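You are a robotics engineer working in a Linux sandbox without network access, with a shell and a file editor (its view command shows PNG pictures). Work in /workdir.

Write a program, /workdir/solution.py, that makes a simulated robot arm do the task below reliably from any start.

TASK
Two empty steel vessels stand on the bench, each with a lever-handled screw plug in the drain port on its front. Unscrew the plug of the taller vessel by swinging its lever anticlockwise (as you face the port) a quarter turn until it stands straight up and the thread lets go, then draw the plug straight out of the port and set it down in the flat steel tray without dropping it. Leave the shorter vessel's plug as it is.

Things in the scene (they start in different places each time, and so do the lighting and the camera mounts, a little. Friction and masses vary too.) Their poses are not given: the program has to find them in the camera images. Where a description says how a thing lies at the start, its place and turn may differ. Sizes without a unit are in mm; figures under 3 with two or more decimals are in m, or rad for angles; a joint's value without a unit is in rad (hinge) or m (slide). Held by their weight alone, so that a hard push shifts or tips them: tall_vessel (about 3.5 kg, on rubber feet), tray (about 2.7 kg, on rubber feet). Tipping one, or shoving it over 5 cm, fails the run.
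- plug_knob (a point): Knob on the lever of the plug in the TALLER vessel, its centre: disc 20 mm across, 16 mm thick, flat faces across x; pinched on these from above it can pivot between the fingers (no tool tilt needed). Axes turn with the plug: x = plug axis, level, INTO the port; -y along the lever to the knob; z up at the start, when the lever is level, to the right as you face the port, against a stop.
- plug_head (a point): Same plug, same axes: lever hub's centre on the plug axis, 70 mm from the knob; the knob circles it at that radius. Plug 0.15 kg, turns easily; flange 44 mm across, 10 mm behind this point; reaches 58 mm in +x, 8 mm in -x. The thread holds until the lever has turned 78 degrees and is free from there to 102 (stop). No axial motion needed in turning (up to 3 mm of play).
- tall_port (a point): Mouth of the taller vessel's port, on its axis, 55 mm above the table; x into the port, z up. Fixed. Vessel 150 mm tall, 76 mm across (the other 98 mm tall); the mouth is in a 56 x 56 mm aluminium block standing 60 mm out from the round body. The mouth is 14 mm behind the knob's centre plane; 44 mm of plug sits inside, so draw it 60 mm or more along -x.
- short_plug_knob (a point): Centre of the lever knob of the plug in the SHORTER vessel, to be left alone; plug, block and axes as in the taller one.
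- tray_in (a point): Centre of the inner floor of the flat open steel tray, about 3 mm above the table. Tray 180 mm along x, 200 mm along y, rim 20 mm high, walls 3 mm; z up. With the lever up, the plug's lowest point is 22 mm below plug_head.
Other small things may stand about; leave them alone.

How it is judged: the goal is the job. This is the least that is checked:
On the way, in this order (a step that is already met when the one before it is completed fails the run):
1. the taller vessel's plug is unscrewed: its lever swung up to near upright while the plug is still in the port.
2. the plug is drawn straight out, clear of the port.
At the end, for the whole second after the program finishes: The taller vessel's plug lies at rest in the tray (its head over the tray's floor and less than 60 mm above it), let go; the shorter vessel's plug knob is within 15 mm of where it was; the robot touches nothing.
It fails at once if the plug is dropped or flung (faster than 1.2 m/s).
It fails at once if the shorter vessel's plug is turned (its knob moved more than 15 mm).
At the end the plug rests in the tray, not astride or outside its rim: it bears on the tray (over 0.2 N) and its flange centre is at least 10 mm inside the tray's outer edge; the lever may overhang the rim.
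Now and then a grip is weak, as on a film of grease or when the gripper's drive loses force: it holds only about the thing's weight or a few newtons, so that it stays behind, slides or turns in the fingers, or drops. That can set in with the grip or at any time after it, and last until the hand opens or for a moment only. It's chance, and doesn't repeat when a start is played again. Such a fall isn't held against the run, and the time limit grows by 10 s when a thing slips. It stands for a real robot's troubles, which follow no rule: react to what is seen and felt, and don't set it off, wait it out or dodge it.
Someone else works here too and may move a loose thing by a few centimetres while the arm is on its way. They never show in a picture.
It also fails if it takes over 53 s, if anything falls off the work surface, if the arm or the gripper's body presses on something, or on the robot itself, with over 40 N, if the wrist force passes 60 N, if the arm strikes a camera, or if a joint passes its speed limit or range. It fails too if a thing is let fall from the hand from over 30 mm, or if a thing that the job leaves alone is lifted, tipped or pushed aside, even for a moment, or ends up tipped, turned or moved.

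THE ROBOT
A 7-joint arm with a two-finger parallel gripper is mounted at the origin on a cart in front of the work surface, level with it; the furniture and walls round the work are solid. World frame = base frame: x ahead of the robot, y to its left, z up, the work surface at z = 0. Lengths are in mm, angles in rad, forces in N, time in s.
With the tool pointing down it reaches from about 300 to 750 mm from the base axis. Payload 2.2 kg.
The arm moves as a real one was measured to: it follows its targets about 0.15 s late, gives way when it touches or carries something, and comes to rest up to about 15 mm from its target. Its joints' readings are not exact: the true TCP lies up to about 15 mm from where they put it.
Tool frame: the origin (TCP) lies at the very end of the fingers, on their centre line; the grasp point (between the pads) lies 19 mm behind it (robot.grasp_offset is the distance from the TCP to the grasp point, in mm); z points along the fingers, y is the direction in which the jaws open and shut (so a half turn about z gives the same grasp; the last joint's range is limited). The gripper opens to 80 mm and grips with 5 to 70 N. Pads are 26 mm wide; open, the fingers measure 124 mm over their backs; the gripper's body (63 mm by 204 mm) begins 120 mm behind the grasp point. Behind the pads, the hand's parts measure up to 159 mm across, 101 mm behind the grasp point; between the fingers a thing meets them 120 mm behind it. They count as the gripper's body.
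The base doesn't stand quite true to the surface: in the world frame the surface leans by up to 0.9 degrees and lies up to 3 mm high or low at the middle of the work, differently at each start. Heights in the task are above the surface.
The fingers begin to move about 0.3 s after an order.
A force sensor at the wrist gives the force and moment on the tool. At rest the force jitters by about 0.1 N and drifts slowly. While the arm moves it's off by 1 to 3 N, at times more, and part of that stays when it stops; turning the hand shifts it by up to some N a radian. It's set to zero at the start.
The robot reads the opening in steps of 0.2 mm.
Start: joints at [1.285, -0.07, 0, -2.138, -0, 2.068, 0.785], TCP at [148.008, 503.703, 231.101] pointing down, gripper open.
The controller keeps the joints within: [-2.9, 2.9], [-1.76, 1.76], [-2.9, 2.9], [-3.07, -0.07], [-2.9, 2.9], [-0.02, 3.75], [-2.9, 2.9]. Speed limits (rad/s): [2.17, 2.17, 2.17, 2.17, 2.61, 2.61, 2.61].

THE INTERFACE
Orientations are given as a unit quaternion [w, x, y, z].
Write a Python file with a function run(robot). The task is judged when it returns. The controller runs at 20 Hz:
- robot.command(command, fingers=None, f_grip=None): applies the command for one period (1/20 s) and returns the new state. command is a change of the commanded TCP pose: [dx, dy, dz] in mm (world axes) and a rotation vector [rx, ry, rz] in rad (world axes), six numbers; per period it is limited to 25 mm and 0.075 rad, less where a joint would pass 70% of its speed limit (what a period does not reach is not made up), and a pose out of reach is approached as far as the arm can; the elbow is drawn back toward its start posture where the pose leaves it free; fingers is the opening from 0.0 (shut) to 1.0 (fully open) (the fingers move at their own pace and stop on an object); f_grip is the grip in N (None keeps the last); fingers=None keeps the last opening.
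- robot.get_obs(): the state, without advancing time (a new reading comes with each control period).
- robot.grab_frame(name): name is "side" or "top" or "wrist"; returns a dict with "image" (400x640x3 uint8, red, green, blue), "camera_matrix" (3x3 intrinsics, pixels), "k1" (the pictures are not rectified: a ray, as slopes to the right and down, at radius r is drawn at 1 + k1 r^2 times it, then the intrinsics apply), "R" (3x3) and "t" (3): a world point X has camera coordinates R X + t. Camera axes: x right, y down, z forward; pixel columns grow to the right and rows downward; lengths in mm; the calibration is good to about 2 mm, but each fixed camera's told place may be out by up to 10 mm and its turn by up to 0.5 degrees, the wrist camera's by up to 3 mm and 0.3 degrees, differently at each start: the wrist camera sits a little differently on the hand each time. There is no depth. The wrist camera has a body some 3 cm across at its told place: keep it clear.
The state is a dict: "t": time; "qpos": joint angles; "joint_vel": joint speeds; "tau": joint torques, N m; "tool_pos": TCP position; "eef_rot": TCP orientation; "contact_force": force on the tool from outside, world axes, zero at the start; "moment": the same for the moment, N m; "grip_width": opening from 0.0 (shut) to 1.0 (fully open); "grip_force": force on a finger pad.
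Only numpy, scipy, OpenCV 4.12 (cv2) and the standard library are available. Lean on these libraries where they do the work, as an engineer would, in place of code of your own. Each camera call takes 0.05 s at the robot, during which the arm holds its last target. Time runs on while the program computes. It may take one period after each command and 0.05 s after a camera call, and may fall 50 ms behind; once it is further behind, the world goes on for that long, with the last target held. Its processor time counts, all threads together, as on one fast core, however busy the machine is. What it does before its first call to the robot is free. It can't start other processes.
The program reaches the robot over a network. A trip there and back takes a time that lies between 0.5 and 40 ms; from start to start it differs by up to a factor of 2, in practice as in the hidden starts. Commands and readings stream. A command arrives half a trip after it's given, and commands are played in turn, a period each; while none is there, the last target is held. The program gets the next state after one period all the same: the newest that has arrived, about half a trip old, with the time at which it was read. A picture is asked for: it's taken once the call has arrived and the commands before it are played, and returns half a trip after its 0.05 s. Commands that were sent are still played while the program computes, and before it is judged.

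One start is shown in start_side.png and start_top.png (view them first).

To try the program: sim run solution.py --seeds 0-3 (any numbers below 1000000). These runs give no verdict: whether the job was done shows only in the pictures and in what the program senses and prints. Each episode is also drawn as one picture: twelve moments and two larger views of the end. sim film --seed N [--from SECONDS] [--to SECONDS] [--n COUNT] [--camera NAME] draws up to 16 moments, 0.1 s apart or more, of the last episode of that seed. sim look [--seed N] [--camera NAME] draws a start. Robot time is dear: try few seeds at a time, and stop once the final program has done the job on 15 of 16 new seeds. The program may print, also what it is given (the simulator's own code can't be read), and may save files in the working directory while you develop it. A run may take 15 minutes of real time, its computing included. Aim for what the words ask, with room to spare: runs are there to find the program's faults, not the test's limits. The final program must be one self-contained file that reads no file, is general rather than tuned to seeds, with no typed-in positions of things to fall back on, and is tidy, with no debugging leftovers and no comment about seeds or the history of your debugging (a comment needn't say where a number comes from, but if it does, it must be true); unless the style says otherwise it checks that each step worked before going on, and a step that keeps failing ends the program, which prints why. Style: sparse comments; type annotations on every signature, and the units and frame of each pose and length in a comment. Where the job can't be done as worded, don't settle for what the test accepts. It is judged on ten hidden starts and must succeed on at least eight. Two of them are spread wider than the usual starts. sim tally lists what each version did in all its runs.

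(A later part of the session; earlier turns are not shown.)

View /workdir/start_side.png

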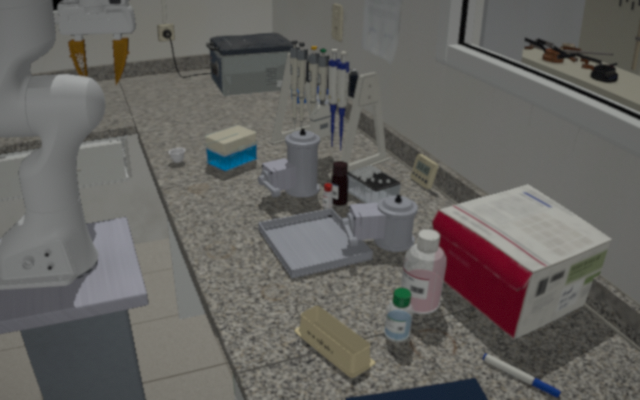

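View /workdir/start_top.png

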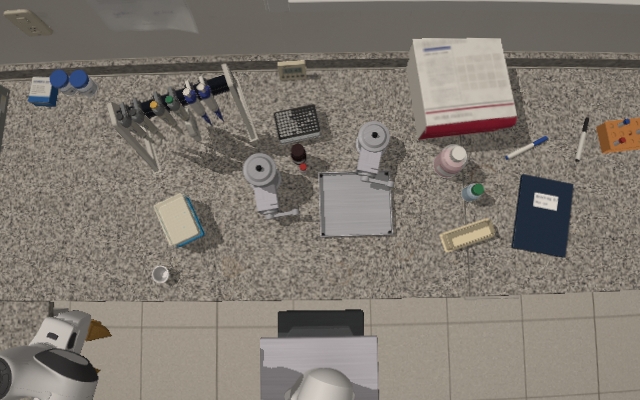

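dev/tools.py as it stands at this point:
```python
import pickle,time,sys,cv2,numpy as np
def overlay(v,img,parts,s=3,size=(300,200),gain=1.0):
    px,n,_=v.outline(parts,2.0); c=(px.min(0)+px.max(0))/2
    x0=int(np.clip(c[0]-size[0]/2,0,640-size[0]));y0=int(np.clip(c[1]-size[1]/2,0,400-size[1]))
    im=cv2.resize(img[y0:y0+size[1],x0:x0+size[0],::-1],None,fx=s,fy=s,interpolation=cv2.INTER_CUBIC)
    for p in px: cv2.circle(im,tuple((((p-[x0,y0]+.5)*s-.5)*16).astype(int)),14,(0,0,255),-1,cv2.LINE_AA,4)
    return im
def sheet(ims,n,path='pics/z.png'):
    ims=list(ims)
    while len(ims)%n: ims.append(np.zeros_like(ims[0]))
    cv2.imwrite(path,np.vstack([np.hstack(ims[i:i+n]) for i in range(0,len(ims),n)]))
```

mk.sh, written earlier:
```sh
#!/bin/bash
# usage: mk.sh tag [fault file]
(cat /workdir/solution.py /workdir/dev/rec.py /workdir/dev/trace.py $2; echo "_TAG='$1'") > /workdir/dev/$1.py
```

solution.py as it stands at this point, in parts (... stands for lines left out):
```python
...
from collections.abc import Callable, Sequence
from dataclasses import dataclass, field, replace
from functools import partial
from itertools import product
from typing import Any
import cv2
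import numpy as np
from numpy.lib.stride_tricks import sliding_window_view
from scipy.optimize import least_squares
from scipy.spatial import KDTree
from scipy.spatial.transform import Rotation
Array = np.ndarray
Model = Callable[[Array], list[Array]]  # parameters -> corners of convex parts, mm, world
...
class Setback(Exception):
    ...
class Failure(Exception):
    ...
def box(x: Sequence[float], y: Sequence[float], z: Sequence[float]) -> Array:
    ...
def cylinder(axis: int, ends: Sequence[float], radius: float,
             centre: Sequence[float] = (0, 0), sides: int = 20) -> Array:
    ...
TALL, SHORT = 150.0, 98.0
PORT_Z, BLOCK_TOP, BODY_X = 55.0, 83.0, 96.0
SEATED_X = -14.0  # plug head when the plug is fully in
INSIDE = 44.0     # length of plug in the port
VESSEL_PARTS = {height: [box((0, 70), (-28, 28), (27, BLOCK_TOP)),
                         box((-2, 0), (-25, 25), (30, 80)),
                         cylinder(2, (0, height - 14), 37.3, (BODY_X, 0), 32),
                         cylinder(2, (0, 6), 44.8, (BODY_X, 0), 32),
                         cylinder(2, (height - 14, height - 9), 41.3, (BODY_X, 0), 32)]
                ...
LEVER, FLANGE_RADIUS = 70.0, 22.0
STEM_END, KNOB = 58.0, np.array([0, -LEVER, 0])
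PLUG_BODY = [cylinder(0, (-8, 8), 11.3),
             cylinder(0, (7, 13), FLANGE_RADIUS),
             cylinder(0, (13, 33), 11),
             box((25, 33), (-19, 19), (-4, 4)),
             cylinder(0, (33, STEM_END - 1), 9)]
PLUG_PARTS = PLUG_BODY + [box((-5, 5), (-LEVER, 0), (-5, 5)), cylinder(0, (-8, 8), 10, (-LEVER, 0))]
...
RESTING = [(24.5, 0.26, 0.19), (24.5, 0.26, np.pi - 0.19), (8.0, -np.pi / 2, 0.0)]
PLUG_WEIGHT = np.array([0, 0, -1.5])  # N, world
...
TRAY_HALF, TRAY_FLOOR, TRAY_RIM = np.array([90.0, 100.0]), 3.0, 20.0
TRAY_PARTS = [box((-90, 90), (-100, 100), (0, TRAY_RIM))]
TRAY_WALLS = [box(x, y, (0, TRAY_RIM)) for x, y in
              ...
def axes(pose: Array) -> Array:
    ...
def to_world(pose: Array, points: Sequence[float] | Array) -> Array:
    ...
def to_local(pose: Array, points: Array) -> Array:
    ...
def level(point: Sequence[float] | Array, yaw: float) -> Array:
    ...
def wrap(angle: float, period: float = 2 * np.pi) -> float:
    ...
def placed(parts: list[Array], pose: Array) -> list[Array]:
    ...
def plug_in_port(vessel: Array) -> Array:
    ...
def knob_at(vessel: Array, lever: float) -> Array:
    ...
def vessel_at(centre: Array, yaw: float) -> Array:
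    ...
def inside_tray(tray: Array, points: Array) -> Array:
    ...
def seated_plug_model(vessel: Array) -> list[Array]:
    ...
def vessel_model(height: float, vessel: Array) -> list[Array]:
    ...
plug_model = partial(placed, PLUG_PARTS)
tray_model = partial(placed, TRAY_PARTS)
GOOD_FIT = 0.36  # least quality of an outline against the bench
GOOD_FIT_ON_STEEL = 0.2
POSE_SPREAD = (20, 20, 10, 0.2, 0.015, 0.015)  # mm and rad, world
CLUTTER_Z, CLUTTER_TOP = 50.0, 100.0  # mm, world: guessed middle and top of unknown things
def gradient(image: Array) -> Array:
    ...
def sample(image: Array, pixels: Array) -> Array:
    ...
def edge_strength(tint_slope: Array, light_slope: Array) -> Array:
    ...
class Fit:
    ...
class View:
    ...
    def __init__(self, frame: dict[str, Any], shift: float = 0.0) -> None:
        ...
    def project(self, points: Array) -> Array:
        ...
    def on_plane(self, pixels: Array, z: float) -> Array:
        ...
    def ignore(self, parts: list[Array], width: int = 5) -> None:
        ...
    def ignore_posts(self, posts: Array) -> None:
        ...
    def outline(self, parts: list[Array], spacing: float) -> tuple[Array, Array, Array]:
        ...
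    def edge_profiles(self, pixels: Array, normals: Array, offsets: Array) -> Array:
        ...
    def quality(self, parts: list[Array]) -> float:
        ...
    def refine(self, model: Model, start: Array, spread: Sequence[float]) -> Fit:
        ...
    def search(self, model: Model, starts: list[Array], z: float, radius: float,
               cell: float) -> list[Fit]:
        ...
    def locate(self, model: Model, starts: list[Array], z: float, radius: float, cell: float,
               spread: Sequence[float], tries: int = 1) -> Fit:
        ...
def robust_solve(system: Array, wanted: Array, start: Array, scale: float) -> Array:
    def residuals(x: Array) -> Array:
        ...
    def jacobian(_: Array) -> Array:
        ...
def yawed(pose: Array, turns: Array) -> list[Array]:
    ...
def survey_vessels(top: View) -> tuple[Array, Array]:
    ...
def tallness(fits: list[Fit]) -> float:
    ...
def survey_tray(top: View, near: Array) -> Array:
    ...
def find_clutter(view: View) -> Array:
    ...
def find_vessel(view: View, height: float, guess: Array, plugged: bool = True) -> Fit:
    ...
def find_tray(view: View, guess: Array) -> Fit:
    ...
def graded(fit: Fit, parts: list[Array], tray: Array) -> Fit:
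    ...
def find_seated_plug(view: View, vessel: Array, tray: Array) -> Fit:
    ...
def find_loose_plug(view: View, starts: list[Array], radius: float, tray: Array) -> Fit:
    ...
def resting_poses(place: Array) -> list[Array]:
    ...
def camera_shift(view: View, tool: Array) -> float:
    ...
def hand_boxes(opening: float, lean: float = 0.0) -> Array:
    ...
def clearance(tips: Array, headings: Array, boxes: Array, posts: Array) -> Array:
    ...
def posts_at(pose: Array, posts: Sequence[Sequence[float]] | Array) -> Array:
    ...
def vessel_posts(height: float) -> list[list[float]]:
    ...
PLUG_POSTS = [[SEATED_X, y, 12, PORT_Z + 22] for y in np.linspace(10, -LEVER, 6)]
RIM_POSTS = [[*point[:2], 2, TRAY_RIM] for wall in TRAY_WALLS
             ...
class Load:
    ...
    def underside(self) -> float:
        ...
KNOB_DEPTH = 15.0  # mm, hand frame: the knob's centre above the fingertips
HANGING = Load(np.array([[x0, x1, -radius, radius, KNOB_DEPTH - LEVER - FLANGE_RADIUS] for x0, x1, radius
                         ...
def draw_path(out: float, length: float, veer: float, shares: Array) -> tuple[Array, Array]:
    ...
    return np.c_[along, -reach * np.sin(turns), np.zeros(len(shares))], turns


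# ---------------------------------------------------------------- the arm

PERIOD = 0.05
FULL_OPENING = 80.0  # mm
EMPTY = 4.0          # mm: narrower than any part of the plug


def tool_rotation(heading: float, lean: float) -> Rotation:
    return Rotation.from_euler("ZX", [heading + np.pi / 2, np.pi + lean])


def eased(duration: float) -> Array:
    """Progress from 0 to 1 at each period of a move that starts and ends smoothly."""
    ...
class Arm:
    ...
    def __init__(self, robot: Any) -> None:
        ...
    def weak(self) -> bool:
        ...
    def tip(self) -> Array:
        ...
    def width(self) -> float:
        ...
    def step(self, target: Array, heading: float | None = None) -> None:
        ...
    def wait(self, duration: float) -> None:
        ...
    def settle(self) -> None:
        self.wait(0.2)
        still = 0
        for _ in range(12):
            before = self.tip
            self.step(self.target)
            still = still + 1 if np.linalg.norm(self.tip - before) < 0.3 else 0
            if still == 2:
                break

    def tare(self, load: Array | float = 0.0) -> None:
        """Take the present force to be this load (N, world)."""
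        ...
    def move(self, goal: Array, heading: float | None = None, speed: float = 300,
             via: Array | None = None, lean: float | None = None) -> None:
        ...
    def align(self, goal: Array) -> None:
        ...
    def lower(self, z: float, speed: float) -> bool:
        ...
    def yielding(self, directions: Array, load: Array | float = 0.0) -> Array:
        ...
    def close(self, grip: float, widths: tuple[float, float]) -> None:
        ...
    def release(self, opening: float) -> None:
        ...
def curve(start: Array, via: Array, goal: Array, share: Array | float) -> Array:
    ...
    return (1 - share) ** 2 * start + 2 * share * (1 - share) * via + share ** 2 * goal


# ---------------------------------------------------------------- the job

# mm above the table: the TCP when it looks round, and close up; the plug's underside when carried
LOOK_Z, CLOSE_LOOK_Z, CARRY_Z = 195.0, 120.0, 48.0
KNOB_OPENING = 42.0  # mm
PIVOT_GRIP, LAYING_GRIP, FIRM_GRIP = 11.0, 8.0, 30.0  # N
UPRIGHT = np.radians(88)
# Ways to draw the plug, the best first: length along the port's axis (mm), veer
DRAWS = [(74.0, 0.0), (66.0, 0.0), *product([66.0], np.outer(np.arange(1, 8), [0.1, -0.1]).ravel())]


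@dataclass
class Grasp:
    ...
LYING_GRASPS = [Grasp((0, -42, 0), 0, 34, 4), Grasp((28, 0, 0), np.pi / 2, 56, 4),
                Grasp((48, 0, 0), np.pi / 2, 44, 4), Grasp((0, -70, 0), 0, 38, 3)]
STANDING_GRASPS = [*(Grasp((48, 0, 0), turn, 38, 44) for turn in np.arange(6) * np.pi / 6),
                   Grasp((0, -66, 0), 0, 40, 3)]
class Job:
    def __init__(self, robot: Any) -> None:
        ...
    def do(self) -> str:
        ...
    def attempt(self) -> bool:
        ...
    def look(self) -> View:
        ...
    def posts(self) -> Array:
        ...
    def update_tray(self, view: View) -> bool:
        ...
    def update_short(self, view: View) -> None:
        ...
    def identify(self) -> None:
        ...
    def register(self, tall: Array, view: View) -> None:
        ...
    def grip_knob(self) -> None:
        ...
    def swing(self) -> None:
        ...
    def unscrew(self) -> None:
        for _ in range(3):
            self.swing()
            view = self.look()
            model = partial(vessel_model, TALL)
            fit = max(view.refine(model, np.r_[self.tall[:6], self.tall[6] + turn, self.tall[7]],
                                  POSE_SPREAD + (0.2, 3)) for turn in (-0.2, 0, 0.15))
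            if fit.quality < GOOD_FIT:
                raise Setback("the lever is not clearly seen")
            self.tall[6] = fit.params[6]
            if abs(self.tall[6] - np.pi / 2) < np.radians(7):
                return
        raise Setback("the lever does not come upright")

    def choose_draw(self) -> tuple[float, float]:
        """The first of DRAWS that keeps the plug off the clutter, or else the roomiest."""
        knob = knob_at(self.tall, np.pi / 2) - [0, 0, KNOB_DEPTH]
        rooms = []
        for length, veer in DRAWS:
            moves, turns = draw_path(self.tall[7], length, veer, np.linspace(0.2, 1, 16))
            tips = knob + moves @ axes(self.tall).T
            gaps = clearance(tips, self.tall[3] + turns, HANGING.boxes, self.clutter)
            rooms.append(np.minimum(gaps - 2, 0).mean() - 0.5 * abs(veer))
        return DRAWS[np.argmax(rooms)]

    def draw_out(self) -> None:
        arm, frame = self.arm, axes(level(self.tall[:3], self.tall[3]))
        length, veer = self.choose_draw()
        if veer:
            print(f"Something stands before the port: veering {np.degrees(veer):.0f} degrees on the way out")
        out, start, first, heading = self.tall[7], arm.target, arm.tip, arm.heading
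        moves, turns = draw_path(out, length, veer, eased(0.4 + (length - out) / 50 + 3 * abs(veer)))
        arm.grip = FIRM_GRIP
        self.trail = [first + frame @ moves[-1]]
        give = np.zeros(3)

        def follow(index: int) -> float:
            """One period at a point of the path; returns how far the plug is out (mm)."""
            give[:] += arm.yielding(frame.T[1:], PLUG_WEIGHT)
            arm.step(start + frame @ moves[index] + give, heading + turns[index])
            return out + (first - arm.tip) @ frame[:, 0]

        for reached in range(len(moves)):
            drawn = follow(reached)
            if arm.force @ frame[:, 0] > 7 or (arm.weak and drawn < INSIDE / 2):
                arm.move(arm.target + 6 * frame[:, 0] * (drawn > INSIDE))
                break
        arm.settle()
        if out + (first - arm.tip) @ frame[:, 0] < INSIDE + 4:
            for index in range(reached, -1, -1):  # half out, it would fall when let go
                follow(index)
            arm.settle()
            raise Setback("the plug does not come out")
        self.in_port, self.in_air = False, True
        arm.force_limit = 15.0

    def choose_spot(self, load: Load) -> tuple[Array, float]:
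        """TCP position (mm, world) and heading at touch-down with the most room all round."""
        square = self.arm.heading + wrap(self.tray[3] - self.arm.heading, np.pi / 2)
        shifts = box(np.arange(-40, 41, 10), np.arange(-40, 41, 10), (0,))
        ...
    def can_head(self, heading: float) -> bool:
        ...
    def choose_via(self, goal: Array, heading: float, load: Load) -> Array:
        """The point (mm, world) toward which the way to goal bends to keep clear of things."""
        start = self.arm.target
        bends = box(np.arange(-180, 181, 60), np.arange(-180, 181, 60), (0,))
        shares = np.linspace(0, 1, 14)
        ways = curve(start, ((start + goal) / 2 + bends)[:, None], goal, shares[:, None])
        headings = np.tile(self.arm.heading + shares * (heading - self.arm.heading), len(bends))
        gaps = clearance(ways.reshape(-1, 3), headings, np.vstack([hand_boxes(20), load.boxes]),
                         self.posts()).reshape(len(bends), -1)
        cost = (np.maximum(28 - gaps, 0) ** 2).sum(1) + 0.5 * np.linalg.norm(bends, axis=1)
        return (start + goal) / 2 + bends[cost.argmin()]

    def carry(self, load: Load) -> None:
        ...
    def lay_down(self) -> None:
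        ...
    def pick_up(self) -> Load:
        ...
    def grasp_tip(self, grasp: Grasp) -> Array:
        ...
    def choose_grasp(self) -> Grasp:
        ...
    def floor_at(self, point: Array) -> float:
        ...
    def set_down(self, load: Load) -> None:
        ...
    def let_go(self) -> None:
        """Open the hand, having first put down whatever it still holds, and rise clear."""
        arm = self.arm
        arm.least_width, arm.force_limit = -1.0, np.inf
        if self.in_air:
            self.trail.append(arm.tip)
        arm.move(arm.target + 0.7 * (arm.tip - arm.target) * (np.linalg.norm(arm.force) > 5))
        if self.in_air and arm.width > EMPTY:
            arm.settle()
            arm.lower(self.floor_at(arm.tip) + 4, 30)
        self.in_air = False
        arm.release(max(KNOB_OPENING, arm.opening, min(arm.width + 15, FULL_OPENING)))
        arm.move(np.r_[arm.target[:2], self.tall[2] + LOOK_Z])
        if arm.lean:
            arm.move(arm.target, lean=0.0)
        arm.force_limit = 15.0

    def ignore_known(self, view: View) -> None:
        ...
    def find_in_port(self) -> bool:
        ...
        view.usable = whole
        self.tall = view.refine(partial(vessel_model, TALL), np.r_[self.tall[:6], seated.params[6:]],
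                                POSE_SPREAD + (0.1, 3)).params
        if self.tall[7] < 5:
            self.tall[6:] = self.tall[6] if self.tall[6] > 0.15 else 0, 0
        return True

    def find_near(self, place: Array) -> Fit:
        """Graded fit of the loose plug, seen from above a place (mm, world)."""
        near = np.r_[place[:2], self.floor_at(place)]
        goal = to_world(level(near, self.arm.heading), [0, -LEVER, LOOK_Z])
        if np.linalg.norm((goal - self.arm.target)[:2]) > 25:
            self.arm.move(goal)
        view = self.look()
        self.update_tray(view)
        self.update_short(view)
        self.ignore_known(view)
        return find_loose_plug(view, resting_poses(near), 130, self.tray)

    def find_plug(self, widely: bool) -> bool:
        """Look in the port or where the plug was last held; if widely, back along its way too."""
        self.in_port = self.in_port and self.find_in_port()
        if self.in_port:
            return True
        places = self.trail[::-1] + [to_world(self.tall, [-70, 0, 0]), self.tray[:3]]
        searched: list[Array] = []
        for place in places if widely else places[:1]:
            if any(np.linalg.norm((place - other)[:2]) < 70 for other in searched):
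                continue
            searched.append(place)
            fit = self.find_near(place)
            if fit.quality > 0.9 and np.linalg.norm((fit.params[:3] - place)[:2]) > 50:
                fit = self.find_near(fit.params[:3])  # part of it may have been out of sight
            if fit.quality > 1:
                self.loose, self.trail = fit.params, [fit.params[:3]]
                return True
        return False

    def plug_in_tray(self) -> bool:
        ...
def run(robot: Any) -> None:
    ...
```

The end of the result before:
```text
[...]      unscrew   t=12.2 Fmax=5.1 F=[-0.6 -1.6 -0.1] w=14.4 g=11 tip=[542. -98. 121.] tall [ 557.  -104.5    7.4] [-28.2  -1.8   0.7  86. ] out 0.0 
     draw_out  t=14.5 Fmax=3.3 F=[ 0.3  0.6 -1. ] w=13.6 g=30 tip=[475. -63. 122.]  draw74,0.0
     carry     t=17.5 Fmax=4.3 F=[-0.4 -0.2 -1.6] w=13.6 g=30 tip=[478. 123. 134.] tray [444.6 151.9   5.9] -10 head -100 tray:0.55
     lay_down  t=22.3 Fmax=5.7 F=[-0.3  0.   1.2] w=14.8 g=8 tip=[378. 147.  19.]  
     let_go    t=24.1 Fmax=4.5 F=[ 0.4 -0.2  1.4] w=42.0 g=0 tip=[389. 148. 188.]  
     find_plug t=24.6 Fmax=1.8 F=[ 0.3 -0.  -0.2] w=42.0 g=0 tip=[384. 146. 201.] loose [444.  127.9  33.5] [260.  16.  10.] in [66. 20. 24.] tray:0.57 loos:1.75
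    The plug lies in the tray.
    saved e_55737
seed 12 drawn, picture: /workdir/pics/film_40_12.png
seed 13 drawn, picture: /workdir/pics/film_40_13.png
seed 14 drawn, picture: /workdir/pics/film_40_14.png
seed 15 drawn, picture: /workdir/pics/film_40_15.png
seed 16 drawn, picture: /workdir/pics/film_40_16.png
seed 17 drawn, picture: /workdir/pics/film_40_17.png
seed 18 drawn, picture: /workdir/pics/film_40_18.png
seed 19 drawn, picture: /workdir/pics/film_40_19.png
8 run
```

```bash
cd /workdir; python3 - <<'E'
s=open('solution.py').read()
def rep(a,b,n=1):
    global s
    assert s.count(a)==n,(s.count(a),a)
    s=s.replace(a,b)
def between(a,b,new):
    global s
    i=s.index(a);j=s.index(b,i); s=s[:i]+new+s[j:]
between("        def follow(","        self.in_port, self.in_air = False, True",'''        def follow(index: int) -> float:
            """One period at a point of the path; returns how far the plug is out (mm)."""
            give[:] += arm.yielding(frame.T[1:], PLUG_WEIGHT)
            arm.step(start + frame @ moves[index] + give, heading + turns[index])
            drawn = out + (first - arm.tip) @ frame[:, 0]
            self.in_air = drawn > INSIDE
            return drawn

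        for reached in range(len(moves)):
            drawn = follow(reached)
            if arm.force @ frame[:, 0] > 7 or (arm.weak and drawn < INSIDE / 2):
                # Half out, the plug would fall when let go, so it goes back in.
                for index in range(reached, max(reached - 5, -1) if drawn > INSIDE + 4 else -1, -1):
                    follow(index)
                break
        arm.settle()
        if out + (first - arm.tip) @ frame[:, 0] < INSIDE + 4:
            raise Setback("the grip on the knob is weak" if arm.weak else "the plug does not come out")
''')
rep("        self.in_port, self.in_air = False, True\n","        self.in_port = False\n")
rep("UPRIGHT = np.radians(88)","UPRIGHT = np.pi / 2")
rep("knob_at(self.tall, np.pi / 2)","knob_at(self.tall, UPRIGHT)")
rep("abs(self.tall[6] - np.pi / 2)","abs(self.tall[6] - UPRIGHT)")
rep("KNOB_OPENING = 42.0","KNOB_OPENING = 40.0")
rep('''            if still == 2:
                break
''','''            if still == 2:
                break
        if still == 2 and np.linalg.norm(self.tip - self.target) > 15 and np.linalg.norm(self.force) < 3:
            self.target = self.tip.copy()  # the controller cut a command short
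''')
rep('''        cost = (np.maximum(28 - gaps, 0) ** 2).sum(1)''','''        gaps = np.minimum(gaps, np.hypot(ways[..., 0], ways[..., 1]) - NEAREST_REACH)
        cost = (np.maximum(28 - gaps, 0) ** 2).sum(1)''')
rep("EMPTY = 4.0          # mm: narrower than any part of the plug\n","EMPTY = 4.0          # mm: narrower than any part of the plug\nNEAREST_REACH = 300.0  # mm from the base axis\n")
rep('''        arm.move(arm.target + 0.7 * (arm.tip - arm.target) * (np.linalg.norm(arm.force) > 5))
''','''        if np.linalg.norm(arm.force) > 5:
            arm.move(arm.target + 0.7 * (arm.tip - arm.target))
''')
rep('''    def find_near(self, place: Array) -> Fit:
        """Graded fit of the loose plug, seen from above a place (mm, world)."""''','''    def find_near(self, place: Array, radius: float) -> Fit:
        """Graded fit of the loose plug within radius of a place (mm, world), seen from above it."""''')
rep("resting_poses(near), 130, self.tray)","resting_poses(near), radius, self.tray)")
rep("fit = self.find_near(place)","fit = self.find_near(place, 130 if widely else 45)")
rep("self.find_near(fit.params[:3])  #","self.find_near(fit.params[:3], 100)  #")
open('solution.py','w').write(s)
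E
cat > dev/t9.py <<'E'
import sys,glob; sys.path.insert(0,'dev'); sys.path.insert(0,'.')
from solution import *; from tools import *
rng=np.random.default_rng(0);bad=0;N=0
for n in sorted(glob.glob('data/[eb]_*.pkl')):
    fr,log,notes=pickle.load(open(n,'rb')); nt=[x for x in notes if x[0]=='identify'][0]; tall=nt[3]; out=[]
    for j in (2,3):
        v=View(fr[j][2],nt[7])
        for k in range(5):
            a=rng.uniform(0,6.3); g=tall.copy(); g[:2]+=60*np.array([np.cos(a),np.sin(a)])*(1 if j==2 else .7); g[3]+=rng.uniform(-.25,.25); g[2]*=(j==3);g[4:6]=0
            f=find_vessel(v,TALL,g); e=np.linalg.norm((f.params-tall)[:2]); N+=1
            if e>4 or f.quality<.45: bad+=1; out.append((j,round(e),round(f.quality,2)))
    print(n,out)
print(bad,N)
E
python3 dev/t9.py
```

View /workdir/pics/film_40_12.png

View /workdir/pics/film_40_19.png

```text
data/b_53938.pkl []
data/b_54827.pkl []
data/b_55674.pkl []
data/b_56220.pkl []
data/e_52665.pkl []
data/e_53655.pkl []
data/e_54134.pkl []
data/e_54673.pkl []
data/e_54812.pkl []
data/e_54842.pkl []
data/e_55737.pkl []
data/e_55986.pkl []
0 120
```

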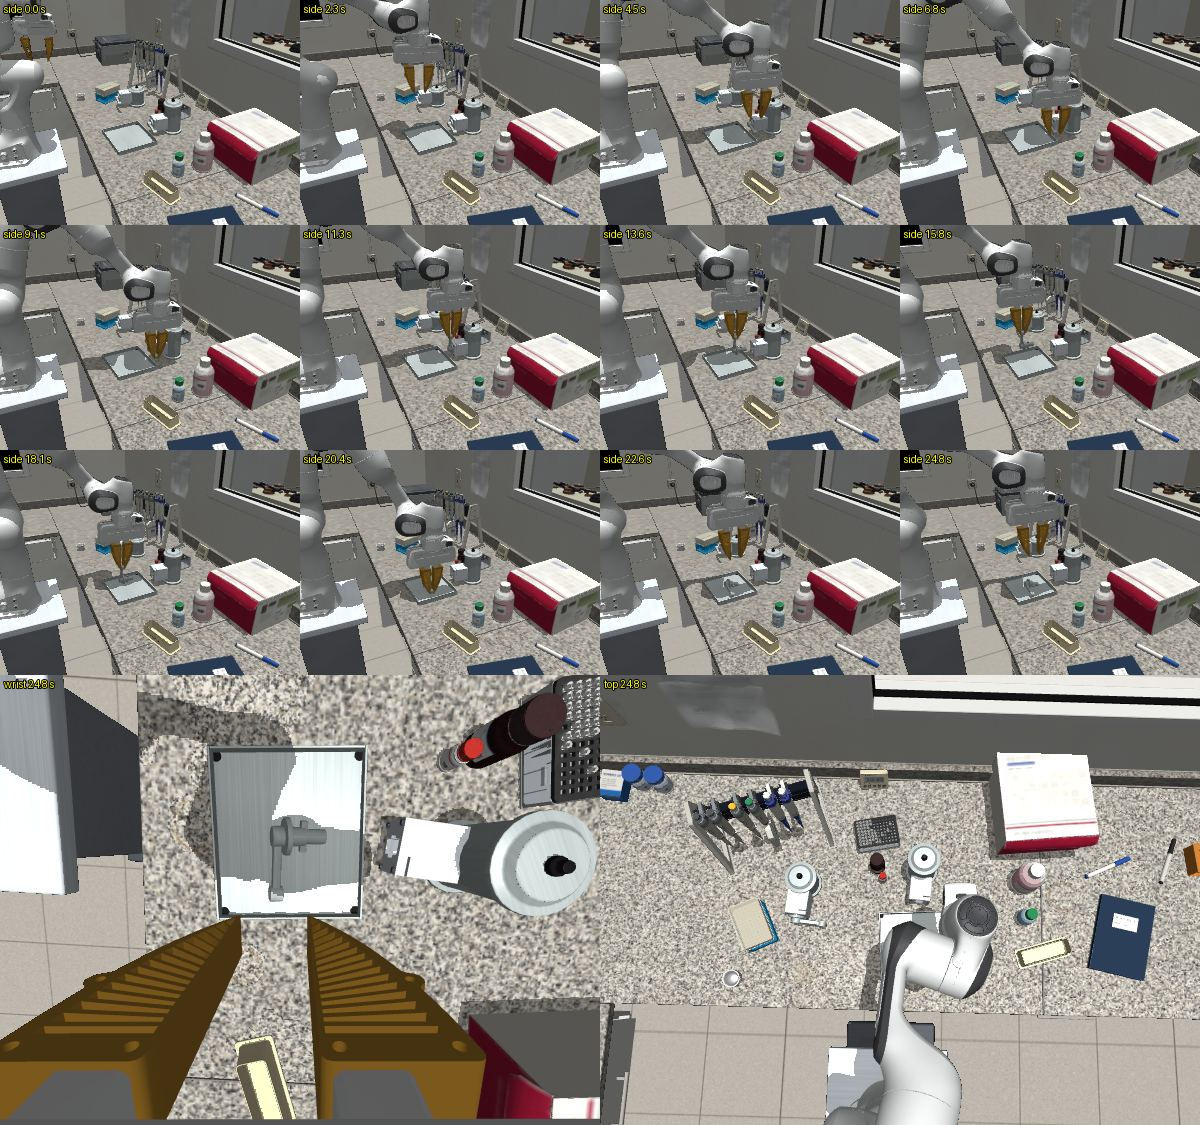

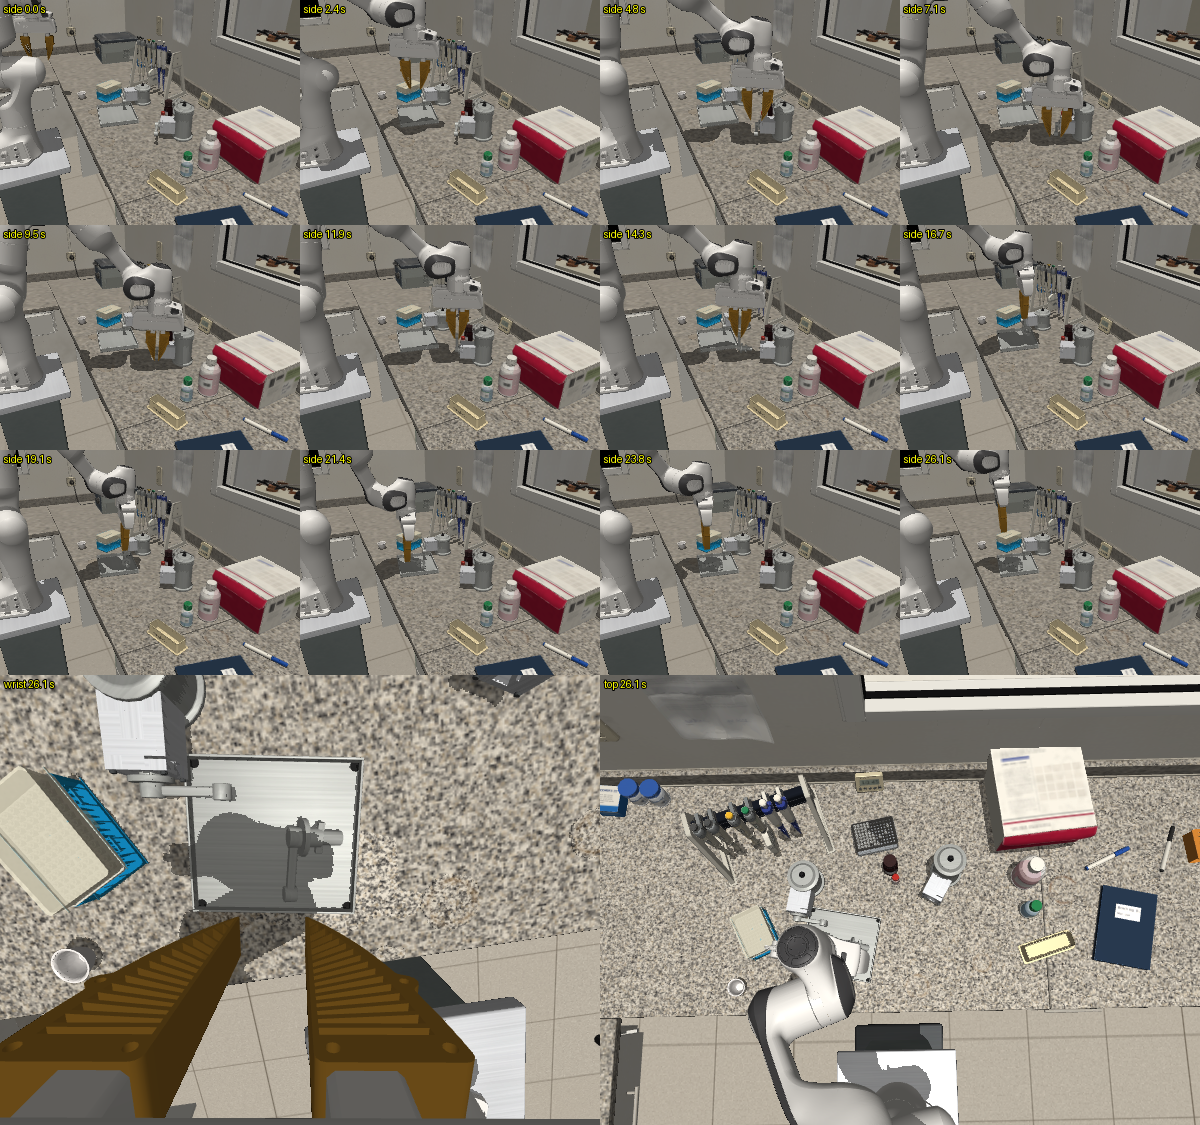

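```bash
cd /workdir; cat > dev/t10.py <<'E'
import sys,glob; sys.path.insert(0,'dev'); sys.path.insert(0,'.')
from solution import *; from tools import *
F=[pickle.load(open(f'data/start{i}.pkl','rb'))[1]['top'] for i in range(12)]+[pickle.load(open(n,'rb'))[0][0][2] for n in sorted(glob.glob('data/e_*.pkl'))]
for f in F:
    top=View(f);t,s=survey_vessels(top);tr=survey_tray(top,(t[:3]+s[:3])/2)
    L=np.log(f['image']+3.);raw=np.median(L[...,0]-L[...,2])
    at=lambda p:round(float(sample(top.tint,top.project(p)[None,None])[0,0]),3)
    print(round(raw,3),'tray',at(tr[:3]),'block',at(to_world(t,[25,0,83])),'lid',at(to_world(t,[96,22,150])),f['image'][100:300,200:450].max((0,1)),[round(top.quality(p),2) for p in (vessel_model(TALL,t),vessel_model(SHORT,s),tray_model(tr))])
E
python3 dev/t10.py
cat > dev/f2.py <<'E'

_S={'t':None,'done':False}
_PLAN={56303:('swing',0.8,'weak'),52602:('draw_out',0.1,'weak'),53938:('lay_down',2.9,'open'),55674:('draw_out',1.5,'open')}
def _fault(s,fingers,f_grip):
    key=int(abs(s.frames[0][2]['t'][1]*100)%100000)
    ph,dt,kind=_PLAN.get(key,('none',0,''))
    if _S['t'] is None and getattr(s,'phase','')==ph and s.o['t']-s.t0>dt: _S['t']=s.o['t']; print('   FAULT',ph,kind,round(s.o['t'],1),s.o['tool_pos'])
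    if _S['t'] is not None and not _S['done']:
        if kind=='weak':
            if fingers>0: _S['done']=True
            else: return fingers,5.0
        elif s.o['t']-_S['t']<0.3: return 0.25,f_grip
    return fingers,f_grip
E
dev/mk.sh f dev/f2.py; sim run dev/f.py --seeds 0,1,7,9 | cut -c1-260
```

```text
0.115 tray -0.107 block -0.071 lid -0.107 [201 198 193] [0.56, 0.54, 0.64]
0.163 tray -0.124 block -0.099 lid -0.123 [202 185 168] [0.58, 0.57, 0.68]
0.127 tray -0.088 block -0.103 lid -0.088 [206 198 193] [0.55, 0.54, 0.64]
0.104 tray -0.085 block -0.097 lid -0.085 [208 192 181] [0.54, 0.58, 0.6]
0.099 tray -0.104 block -0.088 lid -0.105 [173 173 172] [0.62, 0.65, 0.7]
0.129 tray -0.125 block -0.136 lid -0.088 [165 166 167] [0.64, 0.66, 0.68]
0.097 tray -0.062 block -0.062 lid -0.063 [149 146 144] [0.53, 0.54, 0.56]
0.109 tray -0.084 block -0.077 lid -0.087 [161 159 156] [0.56, 0.44, 0.57]
0.157 tray -0.189 block -0.19 lid -0.174 [174 177 180] [0.57, 0.65, 0.73]
0.115 tray -0.111 block -0.081 lid -0.115 [179 177 173] [0.59, 0.62, 0.68]
0.131 tray -0.144 block -0.113 lid -0.137 [215 198 194] [0.57, 0.53, 0.65]
0.113 tray -0.101 block -0.082 lid -0.101 [198 188 187] [0.56, 0.51, 0.61]
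0.17 tray -0.096 block -0.122 lid -0.092 [166 167 160] [0.59, 0.56, 0.6]
0.102 tray -0.086 block -0.086 lid -0.089 [177 177 174] [0.58, 0.58, 0.63]
0.102 tray -0.1 block -0.11 lid -0.097 [198 197 192] [0.55, 0.55, 0.6]
0.113 tray -0.078 block -0.078 lid -0.077 [165 164 160] [0.52, 0.43, 0.53]
0.129 tray -0.136 block -0.111 lid -0.134 [192 180 174] [0.61, 0.52, 0.69]
0.104 tray -0.065 block -0.065 lid -0.09 [180 178 173] [0.47, 0.59, 0.54]
0.116 tray -0.083 block -0.117 lid -0.083 [182 181 180] [0.59, 0.46, 0.57]
0.131 tray -0.118 block -0.134 lid -0.117 [210 199 200] [0.61, 0.62, 0.67]
seed 0: ran (33.62 s, 1.91 s of it while the program computed)
  peaks (forces smoothed over 0.04 s; joint_speed as a share of its limit): {'wrist_N': 4.96, 'joint_speed': 0.47}
  printed:
     identify  t=3.1 Fmax=3.4 F=[ 0.1  0.2 -0.1] w=39.9 g=0 tip=[449.  55. 196.] tall [507.1 112.6  14.1] [-11.   -2.    0.1   0. ] out 0.0 vess:0.58 vess:0.46
     grip_knob t=7.7 Fmax=3.7 F=[-0.1  0.1  0.3] w=14.6 g=11 tip=[478.  49.  51.] tall [507.1 113.7  12. ] [-10.8  -1.7   0.3   0. ] out 0.0 vess:0.60
       FAULT swing weak 8.5 [479.97  49.9   59.78]
     swing     t=8.8 Fmax=6.1 F=[-2.6 -3.5 -0.9] w=15.1 g=5 tip=[480.  53.  76.] tall [507.1 113.7  12. ] [-10.8  -1.7   0.3   0. ] out 0.0 
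     unscrew   t=8.8 Fmax=6.1 F=[-2.6 -3.5 -0.9] w=15.1 g=5 tip=[480.  53.  76.] tall [507.1 113.7  12. ] [-10.8  -1.7   0.3   0. ] out 0.0 
    Setback at 8.8 s: the grip on the knob is weak
     let_go    t=10.0 Fmax=5.3 F=[-0.8  1.7 -1.1] w=39.9 g=0 tip=[492.  64. 179.]  
     find_plug t=11.0 Fmax=3.4 F=[-0.1 -0.1 -0.1] w=39.9 g=0 tip=[400.  67. 205.] tall [507.  112.3  13. ] [-10.8  -2.6  -0.    0. ] out 0.0 vess:0.53 tray:0.65 seat:1.88
     grip_knob t=15.6 Fmax=4.2 F=[-0.5 -0.2  0.5] w=14.6 g=11 tip=[478.  47.  52.] tall [507.2 113.3  12. ] [-10.8  -1.7   0.2   0. ] out 0.0 vess:0.60
     swing     t=18.9 Fmax=5.2 F=[-0.2 -2.   0.4] w=14.3 g=11 tip=[491. 114. 127.] tall [507.2 113.3  12. ] [-10.8  -1.7   0.2  88.6] out 0.0 
     unscrew   t=19.2 Fmax=5.2 F=[-0.4 -2.1  1.2] w=14.3 g=11 tip=[491. 117. 127.] tall [507.2 113.3  12. ] [-10.8  -1.7   0.2  86.7] out 0.0 
     draw_out  t=21.6 Fmax=4.0 F=[ 0.2  0.5 -1.2] w=13.6 g=30 tip=[421. 128. 129.]  draw74,0.0
     carry     t=25.4 Fmax=3.9 F=[-0.1  0.1 -1.3] w=13.6 g=30 tip=[546. -54. 137.] tray [549.3 -96.3   9.7] -10 head -10 tray:0.69
     lay_down  t=30.0 Fmax=7.5 F=[-0.3 -0.1  1.1] w=14.8 g=8 tip=[ 519. -156.   25.]  
     let_go    t=31.5 Fmax=4.0 F=[-0.4  0.   1.8] w=39.9 g=0 tip=[ 531. -153.  194.]  
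     find_plug t=32.0 Fmax=2.2 F=[ 0.1  0.2 -0.4] w=39.9 g=0 tip=[ 528. -152.  206.] loose [536.1 -96.6  37.3] [349.  16.  13.] in [89. 45. 32.] tray:0.66 loos:1.66
    The plug lies in the tray.
    saved f_56303
seed 1: ran (35.39 s, 2.23 s of it while the program computed)
  peaks (forces smoothed over 0.04 s; joint_speed as a share of its limit): {'wrist_N': 6.38, 'joint_speed': 0.42}
  printed:
     identify  t=3.7 Fmax=4.4 F=[ 0.4  0.5 -0.4] w=39.9 g=0 tip=[ 521. -186.  193.] tall [ 569.6 -130.9    8.8] [ 5.1 -1.1 -0.9  0. ] out 0.0 vess:0.65 vess:0.44
     grip_knob t=8.4 Fmax=2.6 F=[-0.  -0.   0.3] w=14.4 g=11 tip=[ 563. -201.   47.] tall [ 570.  -130.2    7.6] [ 5.3 -0.7 -0.6  0. ] out 0.0 vess:0.62
     swing     t=11.8 Fmax=4.5 F=[-0.4 -2.6  1.5] w=14.3 g=11 tip=[ 558. -133.  122.] tall [ 570.  -130.2    7.6] [ 5.3 -0.7 -0.6 88.4] out 0.0 
     unscrew   t=12.1 Fmax=4.5 F=[ 0.1 -2.5  1.4] w=14.3 g=11 tip=[ 557. -129.  122.] tall [ 570.  -130.2    7.6] [ 5.3 -0.7 -0.6 88.5] out 0.0 
       FAULT draw_out weak 12.3 [ 557.24 -129.4   121.72]
     draw_out  t=13.3 Fmax=3.0 F=[ 0.4 -0.6 -0.8] w=15.1 g=5 tip=[ 552. -127.  122.]  draw74,0.0
    Setback at 13.3 s: the grip on the knob is weak
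     let_go    t=14.2 Fmax=3.0 F=[ 0.5 -0.1 -1. ] w=39.9 g=0 tip=[ 560. -127.  156.]  
     find_plug t=15.3 Fmax=5.2 F=[ 0.2 -0.2 -0.2] w=39.9 g=0 tip=[ 486. -205.  201.] tall [ 569.9 -132.2    7.7] [ 5.2 -1.7 -0.8 92.4] out 0.0 vess:0.55 tray:0.40 seat:1.41
     grip_knob t=19.4 Fmax=3.9 F=[-1.1 -0.1  1.5] w=14.3 g=11 tip=[ 556. -126.  121.] tall [ 571.2 -131.2   10.1] [ 5.2 -0.7 -1.8 92.4] out 0.0 vess:0.52
     swing     t=19.9 Fmax=2.2 F=[-0.7 -0.2  0.6] w=14.3 g=11 tip=[ 556. -126.  121.] tall [ 571.2 -131.2   10.1] [ 5.2 -0.7 -1.8 91.7] out 0.0 
     unscrew   t=20.1 Fmax=2.2 F=[-0.2  0.2 -0.5] w=14.3 g=11 tip=[ 556. -127.  121.] tall [ 571.2 -131.2   10.1] [ 5.2 -0.7 -1.8 91.3] out 0.0 
     draw_out  t=22.4 Fmax=2.4 F=[ 0.2  0.2 -1.4] w=13.6 g=30 tip=[ 484. -133.  121.]  draw74,0.0
     carry     t=26.9 Fmax=4.0 F=[-0.6  0.1 -1.5] w=13.6 g=30 tip=[457. 143. 138.] tray [480.1 104.8   7.4] 7 head 7 tray:0.65 tray:0.64
     lay_down  t=31.7 Fmax=6.9 F=[-0.3 -0.6  1.3] w=14.8 g=8 tip=[477.  44.  21.]  
     let_go    t=33.2 Fmax=3.2 F=[-1.2  0.2  1.3] w=39.9 g=0 tip=[487.  47. 191.]  
     find_plug t=33.7 Fmax=3.4 F=[-0.3  0.1 -0.1] w=39.9 g=0 tip=[483.  47. 204.] loose [477.5 106.5  34.6] [ 4. 16. 11.] in [81. 35. 36.] tray:0.66 loos:1.58
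    The plug lies in the tray.
    saved f_52602
seed 7: ran (26.56 s, 2.11 s of it while the program computed)
  peaks (forces smoothed over 0.04 s; joint_speed as a share of its limit): {'wrist_N': 5.38, 'joint_speed': 0.43}
  printed:
     identify  t=3.7 Fmax=4.2 F=[-0.3  0.   0. ] w=39.9 g=0 tip=[ 462. -108.  197.] tall [503.  -38.9  10.3] [ 8.4 -2.2 -0.3  0. ] out 0.0 vess:0.60 vess:0.47
     grip_knob t=8.3 Fmax=4.2 F=[-0.6 -0.4  0.6] w=14.8 g=11 tip=[ 499. -105.   47.] tall [503.3 -37.3   8.3] [ 8.6 -2.  -0.1  0. ] out 0.0 vess:0.56
     swing     t=11.8 Fmax=5.4 F=[-0.3 -3.   1.6] w=14.3 g=11 tip=[488. -38. 122.] tall [503.3 -37.3   8.3] [ 8.6 -2.  -0.1 88.6] out 0.0 
     unscrew   t=12.1 Fmax=5.4 F=[ 0.  -2.5  1.5] w=14.3 g=11 tip=[487. -35. 123.] tall [503.3 -37.3   8.3] [ 8.6 -2.  -0.1 88.1] out 0.0 
     draw_out  t=14.4 Fmax=3.3 F=[-0.2 -0.3 -1.5] w=13.6 g=30 tip=[411. -42. 123.]  draw74,0.0
     carry     t=17.3 Fmax=4.3 F=[ 0.6 -0.9 -1.5] w=13.6 g=30 tip=[406. 169. 134.] tray [428.  129.3   8.6] -5 head -5 tray:0.54
       FAULT lay_down open 20.2 [395.46 152.95  90.52]
     lay_down  t=21.1 Fmax=6.2 F=[ 0.4  0.1 -0.1] w=2.2 g=0 tip=[385.  90.  53.]  
    Setback at 21.1 s: the plug slipped out of the fingers
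     let_go    t=22.7 Fmax=3.5 F=[ 0.8 -1.   1.2] w=39.9 g=0 tip=[398.  88. 187.]  
     find_plug t=25.0 Fmax=4.9 F=[ 0.2 -0.2 -0.1] w=39.9 g=0 tip=[392.  65. 204.] loose [394.3 137.1  34.4] [346.  18.  10.] in [67. 68. 40.] tray:0.65 loos:1.35 tray:0.60 loos:1.39
    The plug lies in the tray.
    saved f_53938
seed 9: ran (33.43 s, 1.54 s of it while the program computed)
  peaks (forces smoothed over 0.04 s; joint_speed as a share of its limit): {'wrist_N': 4.51, 'joint_speed': 0.44}; upsets: ['tray was moved 22 mm at 24.9 s']
  printed:
     identify  t=4.4 Fmax=3.4 F=[-0.2  0.3 -0.1] w=39.9 g=0 tip=[ 609. -264.  190.] tall [ 643.4 -204.4   10.7] [-3.4 -1.  -0.8  0. ] out 0.0 vess:0.65 vess:0.45
     grip_knob t=8.9 Fmax=4.4 F=[-0.4  0.1  0.4] w=14.6 g=11 tip=[ 625. -273.   48.] tall [ 644.  -204.1    9.1] [-3.4 -0.9 -0.6  0. ] out 0.0 vess:0.62
     swing     t=12.3 Fmax=5.0 F=[-0.8 -2.9  1.5] w=14.3 g=11 tip=[ 630. -203.  123.] tall [ 644.  -204.1    9.1] [-3.4 -0.9 -0.6 88.9] out 0.0 
     unscrew   t=12.6 Fmax=5.0 F=[-0.6 -2.7  1.6] w=14.4 g=11 tip=[ 630. -200.  123.] tall [ 644.  -204.1    9.1] [-3.4 -0.9 -0.6 88.5] out 0.0 
       FAULT draw_out open 14.1 [ 569.37 -193.77  121.64]
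     draw_out  t=14.9 Fmax=4.0 F=[-0.1 -0.2  0.2] w=10.9 g=0 tip=[ 549. -192.  125.]  draw74,0.0
     carry     t=15.0 Fmax=0.3 F=[ 0.  -0.1  0.2] w=2.2 g=0 tip=[ 549. -192.  125.] tray [493.2   4.8  10.7] -5 head -3 
    Setback at 15.0 s: the plug slipped out of the fingers
     let_go    t=16.1 Fmax=3.4 F=[-0.2  0.7 -2. ] w=39.9 g=0 tip=[ 558. -195.  159.]  
     find_plug t=17.0 Fmax=5.9 F=[ 0.1 -0.3  0.1] w=39.9 g=0 tip=[ 549. -262.  202.] loose [ 569.3 -221.2   27.3] [25. 14.  9.] in [-112.  -89. -178.] tray:0.55 loos:1.79
     pick_up   t=22.6 Fmax=3.6 F=[ 0.4 -0.  -1.4] w=8.2 g=30 tip=[ 585. -257.   11.]  Grasp(point=(0, -42, 0), turn=0, opening=34, height=4, lean=0, skew=0) loos:1.76
     carry     t=27.0 Fmax=5.3 F=[ 0.2  0.2 -1.9] w=8.2 g=30 tip=[471. -20.  69.] tray [476.5  -2.8   6.5] -4 head 30 tray:0.67
     set_down  t=29.3 Fmax=4.5 F=[-0.8 -0.3  1.9] w=8.0 g=30 tip=[461. -24.  11.]  
     let_go    t=30.9 Fmax=5.1 F=[ 0.7 -0.3  1.7] w=39.9 g=0 tip=[473. -28. 190.]  
     find_plug t=31.8 Fmax=3.7 F=[-0.1 -0.2 -0.4] w=39.9 g=0 tip=[516. -63. 200.] loose [442.9   9.3  34. ] [32. 16.  9.] in [64. 55. 55.] tray:0.69 loos:1.67
    The plug lies in the tray.
    saved f_55674
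seed 0 drawn, picture: /workdir/pics/film_44_0.png
seed 1 drawn, picture: /workdir/pics/film_44_1.png
seed 7 drawn, picture: /workdir/pics/film_44_7.png
seed 9 drawn, picture: /workdir/pics/film_44_9.png
4 run
```

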